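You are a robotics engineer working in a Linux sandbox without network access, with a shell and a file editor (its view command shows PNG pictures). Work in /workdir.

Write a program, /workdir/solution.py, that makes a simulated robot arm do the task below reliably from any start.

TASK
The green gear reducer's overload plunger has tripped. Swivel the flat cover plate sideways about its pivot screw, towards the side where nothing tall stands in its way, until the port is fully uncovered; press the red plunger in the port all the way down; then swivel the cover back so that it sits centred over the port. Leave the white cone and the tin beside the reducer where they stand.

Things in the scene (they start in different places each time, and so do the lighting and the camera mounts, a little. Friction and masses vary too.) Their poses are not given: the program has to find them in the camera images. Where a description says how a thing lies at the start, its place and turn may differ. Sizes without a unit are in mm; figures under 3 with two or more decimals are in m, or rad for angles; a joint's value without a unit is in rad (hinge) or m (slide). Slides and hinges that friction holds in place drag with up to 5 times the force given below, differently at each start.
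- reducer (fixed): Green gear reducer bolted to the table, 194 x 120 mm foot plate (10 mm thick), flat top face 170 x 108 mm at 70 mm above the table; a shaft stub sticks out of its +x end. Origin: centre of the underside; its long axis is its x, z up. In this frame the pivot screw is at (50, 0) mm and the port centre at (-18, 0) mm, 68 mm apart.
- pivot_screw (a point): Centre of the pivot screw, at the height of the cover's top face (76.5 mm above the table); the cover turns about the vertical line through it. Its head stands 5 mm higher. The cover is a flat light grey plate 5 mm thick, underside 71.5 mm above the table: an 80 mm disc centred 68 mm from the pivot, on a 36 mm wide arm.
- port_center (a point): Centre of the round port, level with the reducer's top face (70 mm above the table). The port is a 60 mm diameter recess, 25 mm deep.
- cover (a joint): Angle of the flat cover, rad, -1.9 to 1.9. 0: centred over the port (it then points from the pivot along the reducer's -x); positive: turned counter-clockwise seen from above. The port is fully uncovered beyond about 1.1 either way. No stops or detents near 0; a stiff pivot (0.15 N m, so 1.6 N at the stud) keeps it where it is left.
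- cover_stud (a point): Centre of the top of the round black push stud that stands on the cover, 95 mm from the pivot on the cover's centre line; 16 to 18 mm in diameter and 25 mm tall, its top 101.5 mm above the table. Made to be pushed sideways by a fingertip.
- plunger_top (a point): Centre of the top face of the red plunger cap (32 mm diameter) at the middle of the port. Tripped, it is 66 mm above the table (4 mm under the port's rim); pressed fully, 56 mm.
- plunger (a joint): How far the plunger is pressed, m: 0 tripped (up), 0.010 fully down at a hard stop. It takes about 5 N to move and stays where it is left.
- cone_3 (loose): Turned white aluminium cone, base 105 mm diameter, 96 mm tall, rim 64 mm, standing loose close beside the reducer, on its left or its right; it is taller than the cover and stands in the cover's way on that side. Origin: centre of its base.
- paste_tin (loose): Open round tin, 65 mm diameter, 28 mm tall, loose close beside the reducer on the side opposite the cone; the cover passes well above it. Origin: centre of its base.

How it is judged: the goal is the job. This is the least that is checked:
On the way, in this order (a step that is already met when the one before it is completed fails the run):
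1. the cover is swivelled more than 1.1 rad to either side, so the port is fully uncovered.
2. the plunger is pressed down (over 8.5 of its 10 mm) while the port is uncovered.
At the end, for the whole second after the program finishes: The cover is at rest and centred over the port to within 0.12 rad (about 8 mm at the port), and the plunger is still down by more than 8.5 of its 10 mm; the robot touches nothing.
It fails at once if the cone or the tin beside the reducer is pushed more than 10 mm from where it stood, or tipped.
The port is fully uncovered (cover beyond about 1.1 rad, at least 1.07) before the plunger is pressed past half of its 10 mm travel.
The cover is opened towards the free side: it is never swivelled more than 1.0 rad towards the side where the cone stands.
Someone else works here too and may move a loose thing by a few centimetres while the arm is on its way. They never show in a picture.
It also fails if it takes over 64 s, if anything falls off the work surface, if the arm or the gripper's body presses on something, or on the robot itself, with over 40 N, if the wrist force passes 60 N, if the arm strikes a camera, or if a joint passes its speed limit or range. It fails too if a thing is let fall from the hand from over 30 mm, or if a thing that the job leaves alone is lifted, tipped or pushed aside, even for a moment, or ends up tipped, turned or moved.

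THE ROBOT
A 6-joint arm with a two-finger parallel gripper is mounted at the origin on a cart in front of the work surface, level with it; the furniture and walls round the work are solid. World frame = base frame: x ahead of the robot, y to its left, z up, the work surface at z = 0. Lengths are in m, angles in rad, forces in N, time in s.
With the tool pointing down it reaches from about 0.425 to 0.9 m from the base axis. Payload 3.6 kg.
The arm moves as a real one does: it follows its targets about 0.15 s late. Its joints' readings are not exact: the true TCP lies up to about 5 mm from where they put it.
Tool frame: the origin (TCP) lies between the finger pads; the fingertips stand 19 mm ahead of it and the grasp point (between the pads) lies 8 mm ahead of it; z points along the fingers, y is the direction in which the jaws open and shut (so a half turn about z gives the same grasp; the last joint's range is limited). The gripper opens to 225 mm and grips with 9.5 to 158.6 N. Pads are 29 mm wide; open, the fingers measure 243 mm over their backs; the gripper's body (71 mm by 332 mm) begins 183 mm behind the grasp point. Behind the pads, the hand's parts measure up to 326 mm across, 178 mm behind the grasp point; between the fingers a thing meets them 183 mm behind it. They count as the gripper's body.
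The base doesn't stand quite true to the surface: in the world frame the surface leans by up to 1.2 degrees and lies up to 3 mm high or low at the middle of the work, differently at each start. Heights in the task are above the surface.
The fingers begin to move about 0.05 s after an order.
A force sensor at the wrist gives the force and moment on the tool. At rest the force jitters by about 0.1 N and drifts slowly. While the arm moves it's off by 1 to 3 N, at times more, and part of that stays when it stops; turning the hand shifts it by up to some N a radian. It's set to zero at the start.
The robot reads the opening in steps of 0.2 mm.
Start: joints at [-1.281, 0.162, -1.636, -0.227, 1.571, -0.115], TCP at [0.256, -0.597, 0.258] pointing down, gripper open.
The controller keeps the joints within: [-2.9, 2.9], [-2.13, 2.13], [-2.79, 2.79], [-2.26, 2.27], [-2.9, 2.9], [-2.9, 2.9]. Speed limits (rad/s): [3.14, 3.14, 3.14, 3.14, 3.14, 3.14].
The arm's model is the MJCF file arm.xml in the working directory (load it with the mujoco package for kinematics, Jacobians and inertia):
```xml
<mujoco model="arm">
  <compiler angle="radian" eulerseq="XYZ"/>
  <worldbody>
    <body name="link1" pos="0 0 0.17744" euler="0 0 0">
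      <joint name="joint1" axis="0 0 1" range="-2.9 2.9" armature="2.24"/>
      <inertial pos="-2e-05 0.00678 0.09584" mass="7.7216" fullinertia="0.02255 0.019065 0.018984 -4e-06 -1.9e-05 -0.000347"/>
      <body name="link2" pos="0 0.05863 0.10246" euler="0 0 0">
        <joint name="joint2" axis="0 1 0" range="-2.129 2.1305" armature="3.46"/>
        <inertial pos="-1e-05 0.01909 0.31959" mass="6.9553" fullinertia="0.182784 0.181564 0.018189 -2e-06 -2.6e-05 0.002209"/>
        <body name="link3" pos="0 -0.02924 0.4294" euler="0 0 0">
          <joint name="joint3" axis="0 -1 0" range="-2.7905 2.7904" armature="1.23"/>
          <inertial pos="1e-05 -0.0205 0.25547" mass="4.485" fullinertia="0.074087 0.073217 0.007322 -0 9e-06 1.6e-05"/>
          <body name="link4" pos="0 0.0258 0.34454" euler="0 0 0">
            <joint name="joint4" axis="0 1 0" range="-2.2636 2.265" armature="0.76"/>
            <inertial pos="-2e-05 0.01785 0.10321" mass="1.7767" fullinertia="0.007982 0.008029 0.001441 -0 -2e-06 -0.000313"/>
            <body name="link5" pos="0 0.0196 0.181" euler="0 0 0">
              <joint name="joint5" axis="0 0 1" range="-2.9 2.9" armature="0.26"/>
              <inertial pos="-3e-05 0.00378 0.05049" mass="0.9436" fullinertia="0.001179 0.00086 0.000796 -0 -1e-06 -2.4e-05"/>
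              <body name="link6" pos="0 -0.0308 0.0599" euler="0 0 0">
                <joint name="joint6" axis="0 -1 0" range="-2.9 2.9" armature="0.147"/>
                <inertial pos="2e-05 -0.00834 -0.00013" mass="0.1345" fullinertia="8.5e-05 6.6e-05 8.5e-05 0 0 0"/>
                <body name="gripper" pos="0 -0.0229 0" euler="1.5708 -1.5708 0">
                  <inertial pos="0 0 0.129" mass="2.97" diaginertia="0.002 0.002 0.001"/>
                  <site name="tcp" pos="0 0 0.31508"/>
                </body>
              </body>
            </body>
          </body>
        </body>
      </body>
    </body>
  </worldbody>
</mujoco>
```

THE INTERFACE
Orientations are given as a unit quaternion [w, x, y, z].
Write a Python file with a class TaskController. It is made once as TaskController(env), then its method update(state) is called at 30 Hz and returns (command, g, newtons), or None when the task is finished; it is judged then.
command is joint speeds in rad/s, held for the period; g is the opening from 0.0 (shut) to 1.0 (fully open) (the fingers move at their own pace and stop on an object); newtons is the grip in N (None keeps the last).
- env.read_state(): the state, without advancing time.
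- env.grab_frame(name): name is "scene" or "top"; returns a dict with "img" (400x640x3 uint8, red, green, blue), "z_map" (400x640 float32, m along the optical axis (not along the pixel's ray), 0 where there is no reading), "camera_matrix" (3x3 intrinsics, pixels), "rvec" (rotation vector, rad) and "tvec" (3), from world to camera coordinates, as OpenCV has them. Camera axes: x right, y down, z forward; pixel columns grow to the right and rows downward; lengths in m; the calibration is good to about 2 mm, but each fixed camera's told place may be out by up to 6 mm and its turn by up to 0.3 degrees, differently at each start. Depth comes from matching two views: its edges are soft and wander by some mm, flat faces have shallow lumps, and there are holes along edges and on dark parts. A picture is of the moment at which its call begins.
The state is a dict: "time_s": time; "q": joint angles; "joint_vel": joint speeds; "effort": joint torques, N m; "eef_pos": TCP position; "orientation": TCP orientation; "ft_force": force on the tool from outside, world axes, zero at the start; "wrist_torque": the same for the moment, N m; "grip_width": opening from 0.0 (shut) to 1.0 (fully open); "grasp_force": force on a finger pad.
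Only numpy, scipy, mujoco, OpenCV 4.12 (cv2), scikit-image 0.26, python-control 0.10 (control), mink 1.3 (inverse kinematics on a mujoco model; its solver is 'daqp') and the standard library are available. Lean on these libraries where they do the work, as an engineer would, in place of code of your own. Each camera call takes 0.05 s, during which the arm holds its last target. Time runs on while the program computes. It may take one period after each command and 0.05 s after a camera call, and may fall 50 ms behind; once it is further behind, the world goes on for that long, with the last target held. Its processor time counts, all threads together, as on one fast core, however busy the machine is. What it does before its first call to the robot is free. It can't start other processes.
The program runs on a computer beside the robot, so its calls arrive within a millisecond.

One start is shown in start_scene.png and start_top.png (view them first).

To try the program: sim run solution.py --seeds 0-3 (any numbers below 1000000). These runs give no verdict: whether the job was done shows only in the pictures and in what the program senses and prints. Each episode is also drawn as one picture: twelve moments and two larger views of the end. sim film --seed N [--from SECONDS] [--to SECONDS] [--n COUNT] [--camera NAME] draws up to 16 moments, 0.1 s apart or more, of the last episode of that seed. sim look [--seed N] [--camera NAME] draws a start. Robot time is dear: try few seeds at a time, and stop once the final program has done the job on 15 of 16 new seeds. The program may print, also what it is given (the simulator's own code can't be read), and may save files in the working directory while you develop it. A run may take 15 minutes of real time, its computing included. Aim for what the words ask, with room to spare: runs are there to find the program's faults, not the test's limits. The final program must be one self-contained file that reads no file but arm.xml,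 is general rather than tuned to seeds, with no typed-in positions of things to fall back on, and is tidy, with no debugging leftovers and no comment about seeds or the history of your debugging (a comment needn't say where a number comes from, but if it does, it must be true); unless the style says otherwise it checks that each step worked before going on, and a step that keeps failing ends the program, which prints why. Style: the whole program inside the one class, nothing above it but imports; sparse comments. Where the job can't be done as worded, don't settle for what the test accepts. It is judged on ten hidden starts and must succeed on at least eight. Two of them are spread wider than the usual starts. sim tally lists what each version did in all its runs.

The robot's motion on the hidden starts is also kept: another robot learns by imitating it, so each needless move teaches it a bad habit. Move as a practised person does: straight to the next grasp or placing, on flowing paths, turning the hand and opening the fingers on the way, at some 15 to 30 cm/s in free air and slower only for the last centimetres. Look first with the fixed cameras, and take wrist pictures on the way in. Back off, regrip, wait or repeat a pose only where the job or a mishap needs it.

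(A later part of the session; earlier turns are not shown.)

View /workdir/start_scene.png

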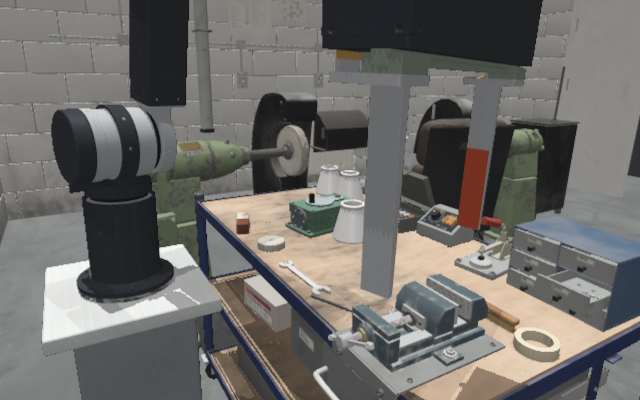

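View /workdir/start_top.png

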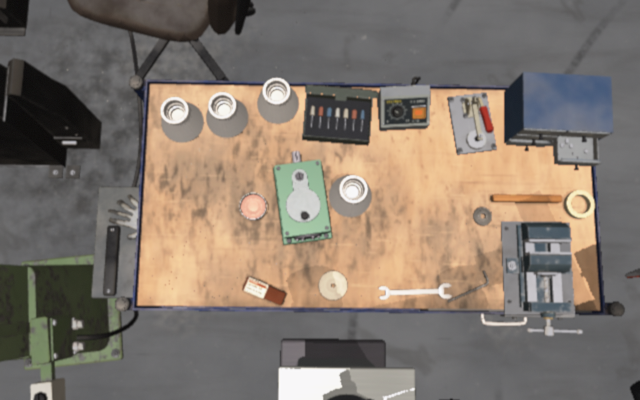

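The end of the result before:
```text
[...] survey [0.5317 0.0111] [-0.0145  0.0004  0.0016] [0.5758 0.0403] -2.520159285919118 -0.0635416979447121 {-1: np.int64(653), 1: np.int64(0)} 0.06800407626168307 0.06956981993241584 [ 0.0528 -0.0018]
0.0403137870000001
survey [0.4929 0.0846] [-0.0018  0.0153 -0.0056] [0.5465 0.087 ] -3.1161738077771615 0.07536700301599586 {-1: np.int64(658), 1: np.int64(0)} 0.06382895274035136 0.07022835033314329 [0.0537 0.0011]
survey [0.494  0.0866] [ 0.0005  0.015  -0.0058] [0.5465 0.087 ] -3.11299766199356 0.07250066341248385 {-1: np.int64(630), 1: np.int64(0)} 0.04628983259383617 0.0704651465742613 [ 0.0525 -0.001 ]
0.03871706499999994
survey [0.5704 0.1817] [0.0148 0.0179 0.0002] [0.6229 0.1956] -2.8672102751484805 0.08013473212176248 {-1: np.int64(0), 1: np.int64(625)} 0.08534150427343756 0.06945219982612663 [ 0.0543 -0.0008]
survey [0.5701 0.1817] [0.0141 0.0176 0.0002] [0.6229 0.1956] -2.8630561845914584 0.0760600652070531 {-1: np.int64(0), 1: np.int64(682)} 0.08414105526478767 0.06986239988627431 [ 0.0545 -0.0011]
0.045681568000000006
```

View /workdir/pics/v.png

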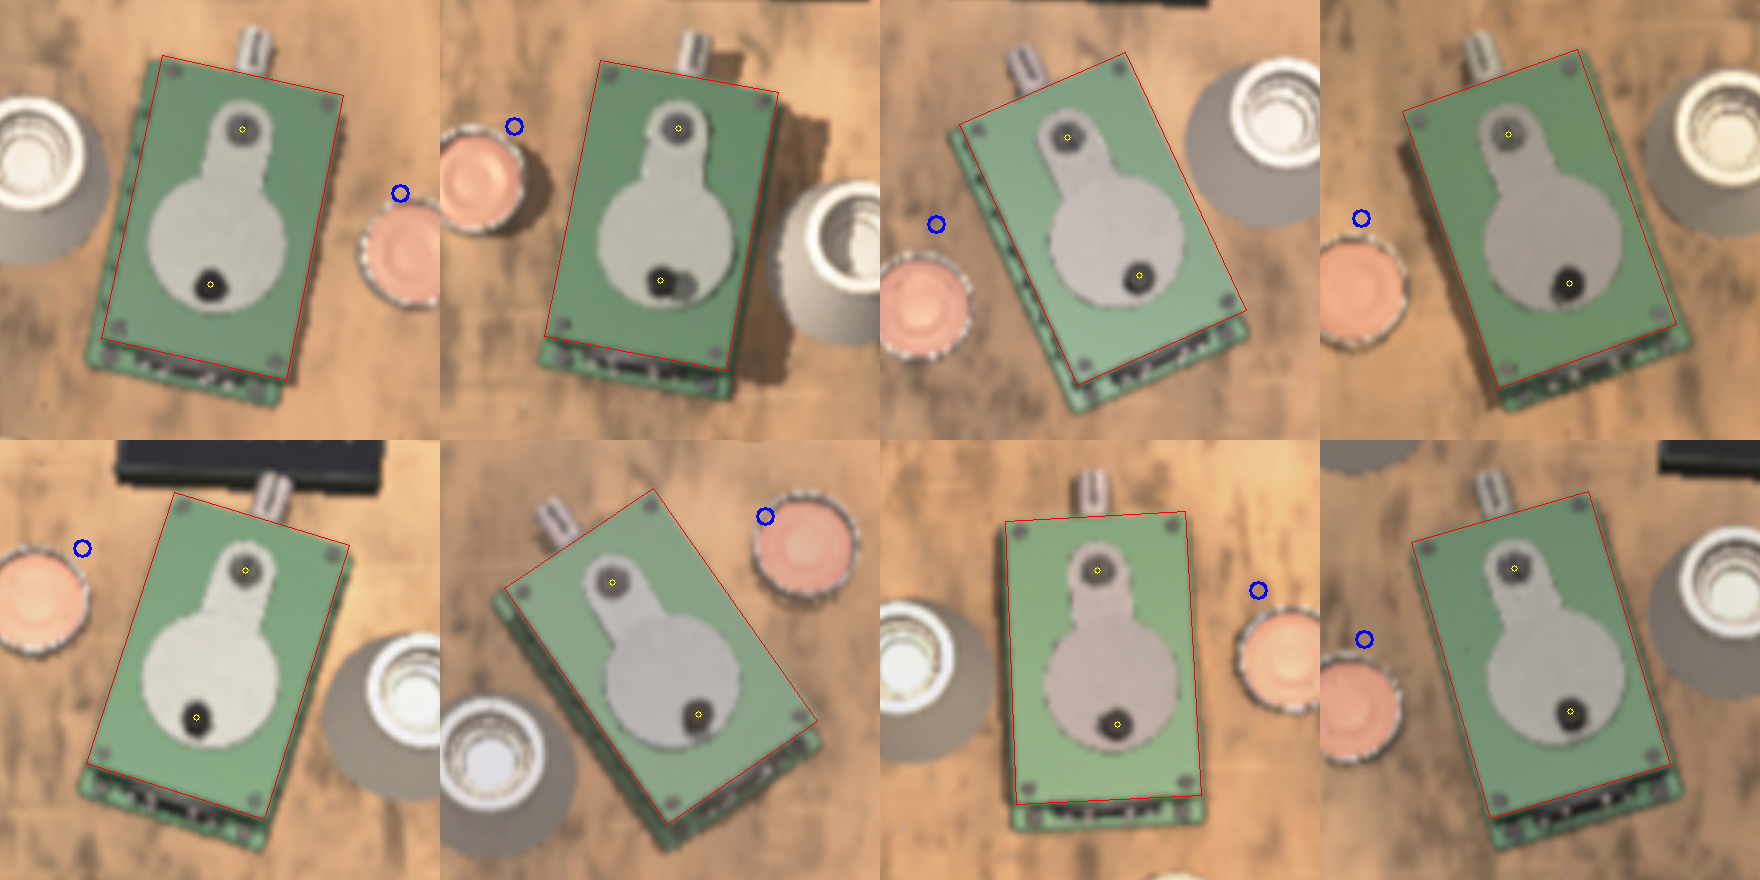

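```bash
cd /workdir; cp solution.py vis0.py; cat > exp.py <<'E'
import sys; sys.path.insert(0,'/workdir')
E
cat vis0.py >> exp.py; cat >> exp.py <<'E'

Base=TaskController
import pickle,time
class TaskController(Base):
    def __init__(self, env):
        self.env=env
        self.model=mujoco.MjModel.from_xml_path('arm.xml'); self.data=mujoco.MjData(self.model)
        self.script=self.run(); self.log=[]; self.tag=''; self.grip=12.; self.frames=[]
    def update(self,state):
        self.state=state
        if self.tag=='':
            self.q=state['q'].copy()
        try: next(self.script)
        except StopIteration:
            pickle.dump((self.log,self.frames),open(f'log_{self.S["pivot"][0]:.3f}.pkl','wb')); return None
        q=self.ik(self.pose); v=(q-self.q)/self.DT; self.q=q
        self.log.append(dict(state,tag=self.tag,pose=self.pose.copy(),qc=q.copy()))
        return v,self.pose[4]/.225,self.grip
    def ik(self,p):
        q=self.q.copy(); J=np.zeros((6,6)); c,s=self.heading(p[3]); Rd=np.array([[c,s,0],[s,-c,0],[0,0,-1]])
        for _ in range(3):
            self.data.qpos[:]=q; mujoco.mj_kinematics(self.model,self.data); mujoco.mj_comPos(self.model,self.data)
            mujoco.mj_jacSite(self.model,self.data,J[:3],J[3:],0)
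            e=np.r_[p[:3]+[0,0,self.TIP]-self.data.site_xpos[0],Rotation.from_matrix(Rd@self.data.site_xmat[0].reshape(3,3).T).as_rotvec()]
            q+=np.linalg.solve(J,e)
        return q
    def go(self,pts,T):
        pts=np.array([self.pose,*pts]);k=min(3,len(pts)-1)
        sp=BSpline(np.r_[[0]*k,np.linspace(0,1,len(pts)-k+1),[1]*k],pts,k)
        for t in np.linspace(0,1,int(T*30)+1)[1:]:
            self.pose=sp(t*t*(3-2*t)); yield
    def wait(self,T):
        for i in range(int(T*30)): yield
    def run(self):
        self.tag='go'
        S=self.S=self.survey(self.env.grab_frame('top'))
        st=self.state; Rm=Rotation.from_quat(st['orientation'],scalar_first=True).as_matrix()
        self.pose=np.r_[st['eef_pos']-[0,0,self.TIP],np.arctan2(Rm[1,0],Rm[0,0]),.225]
        P=S['pivot'].copy(); a0=S['cover']%(2*np.pi); sh=S['shut']%(2*np.pi); z0=np.clip(.4*S['plane'][2],-.003,.003)
        def at(r,a,z,w,yaw=None):
            xy=P+r*self.heading(a); return np.r_[xy,z+z0+(xy-S['centre'])@S['plane'][:2],(a if yaw is None else yaw)-np.pi,w]
        g=at(.095,a0,.087,.055)
        yield from self.go([np.r_[.5,-.35,.22,-.6,.15],at(.095,a0,.19,.055),at(.095,a0,.15,.055),g],4)
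        self.tag='settle'; yield from self.wait(.6)
        self.tag='close'
        while self.pose[4]>.005:
            self.pose[4]-=.05*self.DT; yield
        yield from self.wait(.3)
        self.tag='swing'; a1=sh+S['side']*1.35
        for t in np.linspace(0,1,55):
            self.pose=at(.095,a0+(a1-a0)*t*t*(3-2*t),.087,.005); yield
        self.tag='hold'; yield from self.wait(.5)
        self.tag='open'; self.pose[4]=.04; yield from self.wait(.4)
        self.tag='hop'
        yield from self.go([at(.095,a1,.135,.04),at(.068,sh,.135,-0.0,a1),at(.068,sh,.10,0,a1),at(.068,sh,.078,0,a1)],2)
        yield from self.wait(.4)
        self.tag='press'; f0=self.state['ft_force'].copy()
        while self.state['ft_force'][2]-f0[2]<28 and self.pose[2]>.04:
            self.pose[2]-=.010*self.DT; yield
        self.tag='pressed'; yield from self.wait(.4)
        self.tag='hop2'
        yield from self.go([at(.068,sh,.10,0,a1),at(.068,sh,.135,-0.0,a1),at(.095,a1,.135,.045),at(.095,a1,.087,.045)],2)
        yield from self.wait(.3)
        self.tag='close2'; self.pose[4]=.005; yield from self.wait(.6)
        self.tag='back'
        for t in np.linspace(0,1,55):
            self.pose=at(.095,a1+(sh-a1)*t*t*(3-2*t),.087,.005); yield
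        yield from self.wait(.4)
        self.tag='open2'; self.pose[4]=.04; yield from self.wait(.4)
        yield from self.go([at(.095,sh,.2,.04),np.r_[.5,-.35,.22,-.6,.04]],2.5); yield from self.wait(.4)
        self.survey(self.env.grab_frame('top'))
E
sim run exp.py --seeds 0-1; ls . pics
cat > plot.py <<'E'
import pickle,sys,numpy as np
import matplotlib; matplotlib.use('Agg'); import matplotlib.pyplot as plt
fs=sys.argv[1:]
fig,ax=plt.subplots(5,len(fs),figsize=(20,16),squeeze=False,sharex='col')
for k,f in enumerate(fs):
    L=pickle.load(open(f,'rb'))[0]; A=lambda n:np.array([l[n] for l in L]); t=A('time_s'); p=A('pose'); e=A('eef_pos')-[0,0,.019]
    F=A('ft_force');c,s=np.cos(p[:,3]),np.sin(p[:,3])
    ax[0,k].plot(t,np.c_[F[:,0]*c+F[:,1]*s,-F[:,0]*s+F[:,1]*c,F[:,2]]);ax[0,k].legend(['pad dir','jaw dir','z'])
    ax[1,k].plot(t,p[:,4]*1e3,t,A('grip_width')*225,t,A('grasp_force'));ax[1,k].set_ylim(-2,70)
    ax[2,k].plot(t,(e-p[:,:3])*1e3);ax[2,k].set_ylim(-20,20)
    ax[3,k].plot(t,p[:,2]*1e3,t,e[:,2]*1e3);ax[3,k].set_ylim(40,160)
    ax[4,k].plot(t[1:],np.linalg.norm(np.diff(e,axis=0),axis=1)/np.diff(t))
    for i in range(1,len(L)):
        if L[i]['tag']!=L[i-1]['tag']:
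            for a in ax[:,k]:a.axvline(t[i],c='k',lw=.4)
            ax[4,k].text(t[i],.25,L[i]['tag'],rotation=90)
    for a in ax[:,k]:a.grid()
plt.tight_layout();plt.savefig('pics/p.png',dpi=90)
E
python plot.py log_*.pkl
```

View /workdir/pics/p.png

```text
seed 0: stopped at 13.43 s: the force at the wrist passed 60 N (13.43 s)
  peaks (forces smoothed over 0.04 s; joint_speed as a share of its limit): {'wrist_N': 62.76, 'joint_speed': 0.41}
  printed:
    survey [ 0.49900949 -0.03718865] [-0.00274336  0.01068696  0.00384617] [ 0.55107037 -0.05064528] 2.9236501286479473 -0.016655207221297985 {-1: np.int64(648), 1: np.int64(0)} 0.08956289791349076 0.06931069036300022 [ 0.05373896 -0.00188163]
seed 1: stopped at 13.17 s: the force at the wrist passed 60 N (13.17 s)
  peaks (forces smoothed over 0.04 s; joint_speed as a share of its limit): {'wrist_N': 60.81, 'joint_speed': 0.42}
  printed:
    survey [0.47079899 0.18828997] [-0.01795515  0.00221825 -0.00391937] [0.51938025 0.20570559] -2.8123794551361994 0.04940652415655178 {-1: np.int64(0), 1: np.int64(648)} 0.06993249236615762 0.06986556537984721 [0.05160275 0.0007741 ]
seed 0 drawn, picture: /workdir/pics/film_10_0.png
seed 1 drawn, picture: /workdir/pics/film_10_1.png
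2 run
.:
arm.xml
data
exp.py
grab.py
pics
solution.py
start_scene.png
start_top.png
tv.py
view.py
view2.py
vis0.py

pics:
film_10_0.png
film_10_1.png
scenes.png
tops.png
v.png
Traceback (most recent call last):
  File "/workdir/plot.py", line 6, in <module>
    L=pickle.load(open(f,'rb'))[0]; A=lambda n:np.array([l[n] for l in L]); t=A('time_s'); p=A('pose'); e=A('eef_pos')-[0,0,.019]
                  ~~~~^^^^^^^^
FileNotFoundError: [Errno 2] No such file or directory: 'log_*.pkl'
```

```text
The path /workdir/pics/p.png does not exist. Please provide a valid path.
```

```bash
cd /workdir; python - <<'E'
s=open('exp.py').read()
s=s.replace("""            pickle.dump((self.log,self.frames),open(f'log_{self.S["pivot"][0]:.3f}.pkl','wb')); return None""","            return None")
s=s.replace("        self.log.append(dict(state,tag=self.tag,pose=self.pose.copy(),qc=q.copy()))","""        if not self.log: self.log=open(f'log_{self.S["pivot"][0]:.3f}.pkl','wb')
        pickle.dump(dict(state,tag=self.tag,pose=self.pose.copy(),qc=q.copy()),self.log); self.log.flush()""")
s=s.replace("self.pose[2]-=.010*self.DT","self.pose[2]-=(.010 if self.pose[2]>.063 else .003)*self.DT").replace("f0[2]<28","f0[2]<26")
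open('exp.py','w').write(s)
s=open('plot.py').read()
s=s.replace("fs=sys","""def load(f):
    L=[];h=open(f,'rb')
    while 1:
        try:L.append(pickle.load(h))
        except EOFError:return L
fs=sys""").replace("pickle.load(open(f,'rb'))[0]","load(f)")
open('plot.py','w').write(s)
E
sim run exp.py --seeds 0-1;python plot.py log_*.pkl
```

View /workdir/pics/p.png

View /workdir/pics/film_10_0.png

```text
seed 0: ran (24.5 s)
  peaks (forces smoothed over 0.04 s; joint_speed as a share of its limit): {'wrist_N': 45.66, 'joint_speed': 0.41}
  printed:
    survey [ 0.49900949 -0.03718865] [-0.00274336  0.01068696  0.00384617] [ 0.55107037 -0.05064528] 2.9236501286479473 -0.016655207221297985 {-1: np.int64(648), 1: np.int64(0)} 0.08956289791349076 0.06931069036300022 [ 0.05373896 -0.00188163]
    survey [ 0.49908935 -0.0373037 ] [-0.0037159   0.01065299  0.00372763] [ 0.55115302 -0.05062489] 2.921103216207718 0.07820365665544848 {-1: np.int64(679), 1: np.int64(0)} 0.09113229795047624 0.0697884722024869 [ 0.05371667 -0.00161198]
seed 1: ran (24.27 s)
  peaks (forces smoothed over 0.04 s; joint_speed as a share of its limit): {'wrist_N': 47.4, 'joint_speed': 0.42}
  printed:
    survey [0.47079899 0.18828997] [-0.01795515  0.00221825 -0.00391937] [0.51938025 0.20570559] -2.8123794551361994 0.04940652415655178 {-1: np.int64(0), 1: np.int64(648)} 0.06993249236615762 0.06986556537984721 [0.05160275 0.0007741 ]
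    survey [0.47015486 0.1882732 ] [-0.01617175  0.00277358 -0.0039691 ] [0.51939366 0.20558703] -2.813466602755073 -0.12053551101987292 {-1: np.int64(0), 1: np.int64(680)} 0.07184274856232782 0.06974439025995756 [0.05219153 0.00052193]
seed 0 drawn, picture: /workdir/pics/film_12_0.png
seed 1 drawn, picture: /workdir/pics/film_12_1.png
2 run
```

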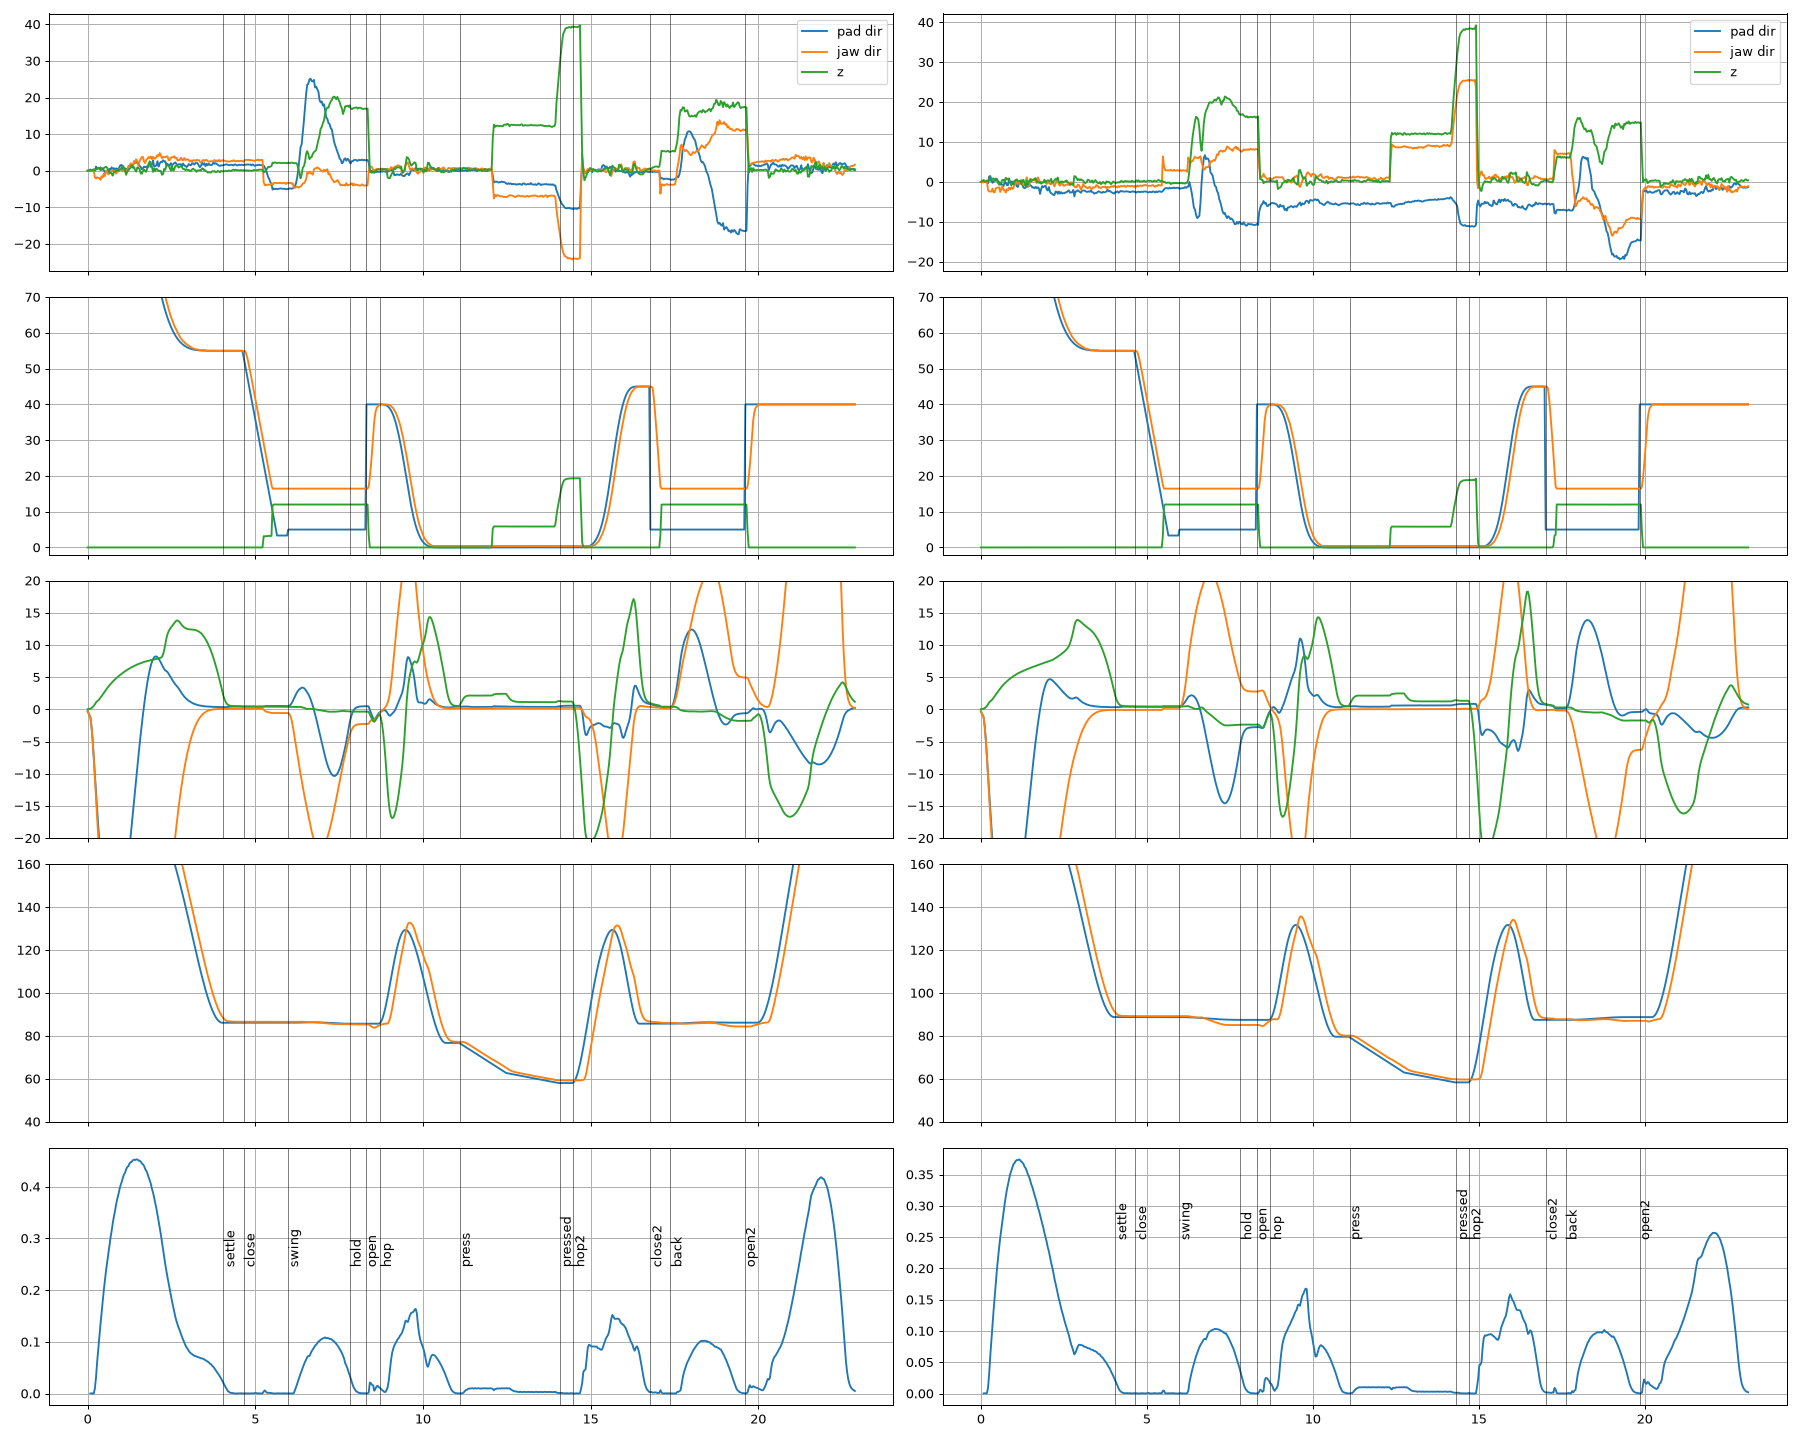

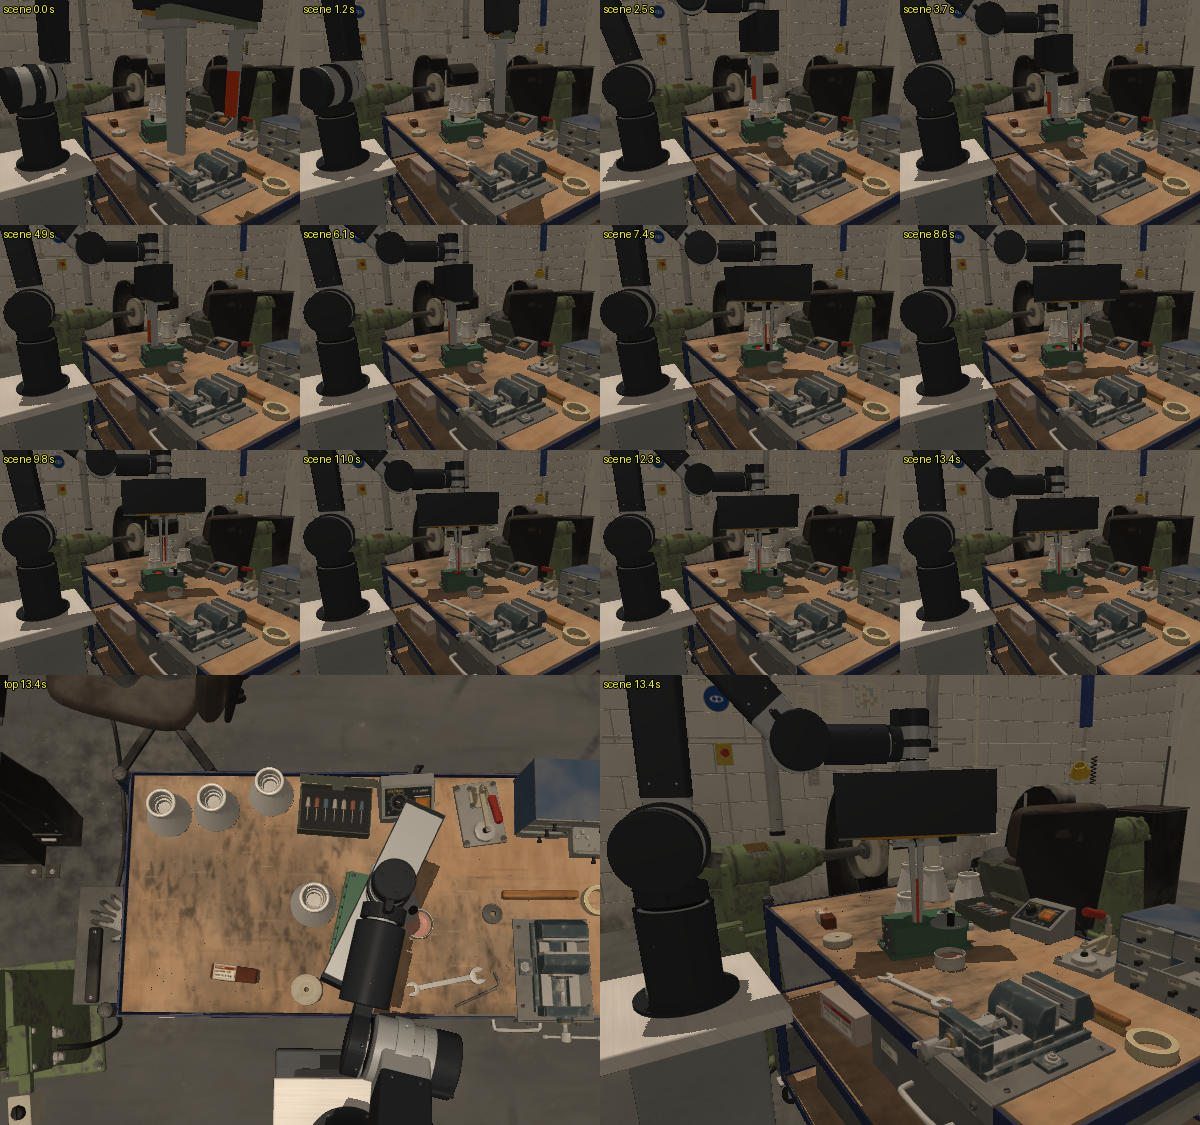

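```bash
cd /workdir; cat > pj.py <<'E'
import pickle,sys,numpy as np
import matplotlib; matplotlib.use('Agg'); import matplotlib.pyplot as plt
np.set_printoptions(precision=2,suppress=True,linewidth=200)
def load(f):
    L=[];h=open(f,'rb')
    while 1:
        try:L.append(pickle.load(h))
        except EOFError:return L
L=load(sys.argv[1]);A=lambda n:np.array([l[n] for l in L]);t=A('time_s');q=A('q');qc=A('qc')
fig,ax=plt.subplots(6,1,figsize=(20,16),sharex=True)
for j in range(6):
    lags=np.arange(.05,.35,.005);lag=min(lags,key=lambda l:np.sum((np.interp(t-l,t,qc[:,j])-q[:,j])**2))
    ax[j].plot(t,1e3*(q[:,j]-np.interp(t-lag,t,qc[:,j])),t,np.gradient(qc[:,j],t)*20);ax[j].set_title(f'{j+1} lag {lag:.3f}');ax[j].grid();ax[j].set_ylim(-20,20)
plt.tight_layout();plt.savefig('pics/p.png',dpi=90)
for i,l in enumerate(L):
    if 5.1<t[i]<5.7 or 11.95<t[i]<12.2 or 13.85<t[i]<14.4 or 16.9<t[i]<17.3: print(f"{t[i]:.3f}",l['tag'],l['pose'][[2,4]]*1e3,l['eef_pos']*1e3-[0,0,19],round(l['grip_width']*225,1),l['ft_force'],l['wrist_torque'],round(l['grasp_force'],2))
E
python pj.py log_0.551.pkl
```

View /workdir/pics/p.png

```text
5.117 close [88.74 30.  ] [459.08 -28.65  89.17] 35.8 [-2.67 -0.35  0.26] [0.   0.1  0.03] 0.0
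5.150 close [88.74 28.33] [459.08 -28.65  89.17] 34.1 [-2.73 -0.3   0.15] [-0.    0.09  0.02] 0.0
5.183 close [88.74 26.67] [459.08 -28.65  89.17] 32.5 [-2.49 -0.21  0.09] [0.   0.09 0.02] 0.0
5.217 close [88.74 25.  ] [459.09 -28.65  89.18] 30.8 [-2.63 -0.42  0.34] [0.01 0.09 0.02] 0.0
5.250 close [88.74 23.33] [459.09 -28.64  89.18] 29.1 [-2.83 -0.57  0.2 ] [0.01 0.1  0.03] 0.0
5.283 close [88.74 21.67] [459.08 -28.64  89.18] 27.5 [-2.55 -0.33  0.16] [0.   0.08 0.02] 0.0
5.317 close [88.74 20.  ] [459.08 -28.65  89.17] 25.8 [-2.75 -0.42  0.28] [0.01 0.09 0.03] 0.0
5.350 close [88.74 18.33] [459.09 -28.66  89.18] 24.1 [-2.47 -0.14  0.5 ] [0.   0.09 0.  ] 0.0
5.383 close [88.74 16.67] [459.08 -28.65  89.17] 22.5 [-2.5  -0.28  0.33] [0.02 0.11 0.02] 0.0
5.417 close [88.74 15.  ] [459.09 -28.66  89.18] 20.8 [-2.6  -0.29  0.14] [0.  0.1 0. ] 0.0
5.450 close [88.74 13.33] [459.08 -28.65  89.17] 19.1 [-2.64 -0.31  0.29] [0.02 0.09 0.02] 0.01
5.483 close [88.74 11.67] [459.11 -28.5   89.17] 17.5 [-0.71  6.76  0.17] [ 2.33 -0.51 -0.01] 3.32
5.517 close [88.74 10.  ] [459.15 -28.35  89.18] 16.4 [-0.92  4.37 -0.09] [ 1.61 -0.51  0.02] 11.62
5.550 close [88.74  8.33] [459.14 -28.32  89.18] 16.4 [-0.84  3.32 -0.03] [ 1.34 -0.51  0.02] 12.02
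5.583 close [88.74  6.67] [459.15 -28.32  89.19] 16.4 [-0.85  3.16 -0.29] [ 1.26 -0.5   0.01] 12.0
5.617 close [88.74  5.  ] [459.14 -28.33  89.18] 16.4 [-0.84  3.18 -0.17] [ 1.26 -0.52  0.02] 12.0
5.650 close [88.74  3.33] [459.14 -28.32  89.17] 16.4 [-0.95  3.24 -0.21] [ 1.27 -0.53  0.02] 12.0
5.683 close [88.74  3.33] [459.15 -28.32  89.18] 16.4 [-0.73  3.13 -0.16] [ 1.26 -0.51  0.02] 12.0
11.983 press [70.59  0.  ] [485.09 -35.92  72.73] 0.4 [-2.88 -4.53  0.29] [-0.18  0.1   0.05] 0.0
12.017 press [70.26  0.  ] [485.09 -35.92  72.4 ] 0.4 [-3.   -4.69 -0.1 ] [-0.18  0.1   0.05] 0.0
12.050 press [69.92  0.  ] [485.08 -35.91  72.06] 0.4 [-3.29 -4.49 -0.05] [-0.18  0.11  0.05] 0.0
12.083 press [69.59  0.  ] [485.1  -35.92  71.74] 0.4 [-3.06 -4.56  0.23] [-0.16  0.1   0.06] 0.0
12.117 press [69.26  0.  ] [485.09 -35.92  71.39] 0.4 [-2.89 -4.53  0.23] [-0.16  0.1   0.06] 0.0
12.150 press [68.92  0.  ] [485.1  -35.91  71.08] 0.4 [-2.85 -4.58  0.17] [-0.17  0.1   0.04] 0.0
12.183 press [68.59  0.  ] [485.1  -35.92  70.74] 0.4 [-3.09 -4.44  0.19] [-0.16  0.09  0.05] 0.0
13.883 press [59.52  0.  ] [485.29 -35.9   60.76] 0.4 [-9.86 -0.13 11.84] [1.54 2.49 0.11] 5.81
13.917 press [59.42  0.  ] [485.29 -35.89  60.67] 0.4 [-10.15  -0.06  12.  ] [1.57 2.47 0.12] 5.81
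13.950 press [59.32  0.  ] [485.29 -35.89  60.57] 0.4 [-10.22   0.07  12.1 ] [1.55 2.47 0.11] 5.81
13.983 press [59.22  0.  ] [485.29 -35.89  60.46] 0.4 [-10.01   0.04  12.28] [1.57 2.47 0.11] 5.81
14.017 press [59.12  0.  ] [485.28 -35.89  60.36] 0.4 [-9.98  0.07 12.22] [1.59 2.46 0.12] 5.81
14.050 press [59.02  0.  ] [485.3  -35.89  60.27] 0.4 [-10.14   0.29  12.01] [1.59 2.47 0.11] 5.81
14.083 press [58.92  0.  ] [485.3  -35.89  60.17] 0.4 [-9.98  0.19 12.18] [1.6  2.47 0.11] 5.81
14.117 press [58.82  0.  ] [485.29 -35.89  60.06] 0.4 [-9.79 -0.04 12.18] [1.61 2.46 0.1 ] 5.81
14.150 press [58.72  0.  ] [485.29 -35.88  59.96] 0.4 [-10.01   0.48  12.07] [1.65 2.46 0.12] 5.81
14.183 press [58.62  0.  ] [485.3  -35.89  59.87] 0.4 [-10.47   0.49  13.6 ] [1.72 2.62 0.12] 6.78
14.217 press [58.52  0.  ] [485.34 -35.9   59.82] 0.4 [-13.47   1.33  17.99] [2.11 3.73 0.13] 8.75
14.250 press [58.42  0.  ] [485.38 -35.89  59.79] 0.4 [-15.88   2.16  21.91] [2.38 4.58 0.13] 10.62
14.283 press [58.32  0.  ] [485.4  -35.89  59.76] 0.4 [-18.14   2.81  25.17] [2.64 5.37 0.13] 12.32
14.317 pressed [58.32  0.  ] [485.43 -35.9   59.74] 0.4 [-20.21   3.42  28.56] [2.86 6.08 0.12] 13.95
14.350 pressed [58.32  0.  ] [485.46 -35.91  59.72] 0.4 [-22.28   3.82  31.82] [3.06 6.91 0.12] 15.58
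14.383 pressed [58.32  0.  ] [485.48 -35.87  59.69] 0.4 [-24.31   2.55  34.08] [2.57 7.65 0.12] 16.8
16.917 hop2 [87.44 45.  ] [ 511.51 -136.77   88.55] 45.0 [-3.06 -4.68  0.09] [-0.19  0.1   0.06] 0.0
16.950 hop2 [87.44 45.  ] [ 511.49 -136.77   88.41] 45.0 [-3.03 -4.79  0.18] [-0.19  0.1   0.06] 0.0
16.983 hop2 [87.44 45.  ] [ 511.47 -136.76   88.33] 45.0 [-2.89 -4.61  0.45] [-0.18  0.1   0.05] 0.0
17.017 close2 [87.44  5.  ] [ 511.45 -136.76   88.27] 45.0 [-3.03 -4.62  0.28] [-0.18  0.09  0.06] 0.0
17.050 close2 [87.44  5.  ] [ 511.42 -136.75   88.22] 45.0 [-2.98 -4.83  0.35] [-0.17  0.1   0.06] 0.0
17.083 close2 [87.44  5.  ] [ 511.38 -136.74   88.18] 44.5 [-2.86 -4.72  0.23] [-0.19  0.05  0.06] 0.0
17.117 close2 [87.44  5.  ] [ 511.35 -136.74   88.14] 42.0 [-2.9  -4.64  0.11] [-0.19  0.07  0.04] 0.0
17.150 close2 [87.44  5.  ] [ 511.32 -136.73   88.11] 38.5 [-3.21 -4.82 -0.05] [-0.19  0.07  0.06] 0.0
17.183 close2 [87.44  5.  ] [ 511.3  -136.74   88.09] 34.5 [-3.05 -4.7  -0.03] [-0.18  0.05  0.05] 0.0
17.217 close2 [87.44  5.  ] [ 511.26 -136.73   88.06] 30.4 [-2.94 -4.69 -0.13] [-0.2   0.05  0.05] 0.0
17.250 close2 [87.44  5.  ] [ 511.23 -136.72   88.02] 26.0 [-3.66 -4.45  0.42] [-0.1   0.26  0.04] 0.48
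17.283 close2 [87.44  5.  ] [ 511.   -136.69   87.84] 21.6 [-10.52  -3.59   2.81] [0.16 2.56 0.09] 3.33
```

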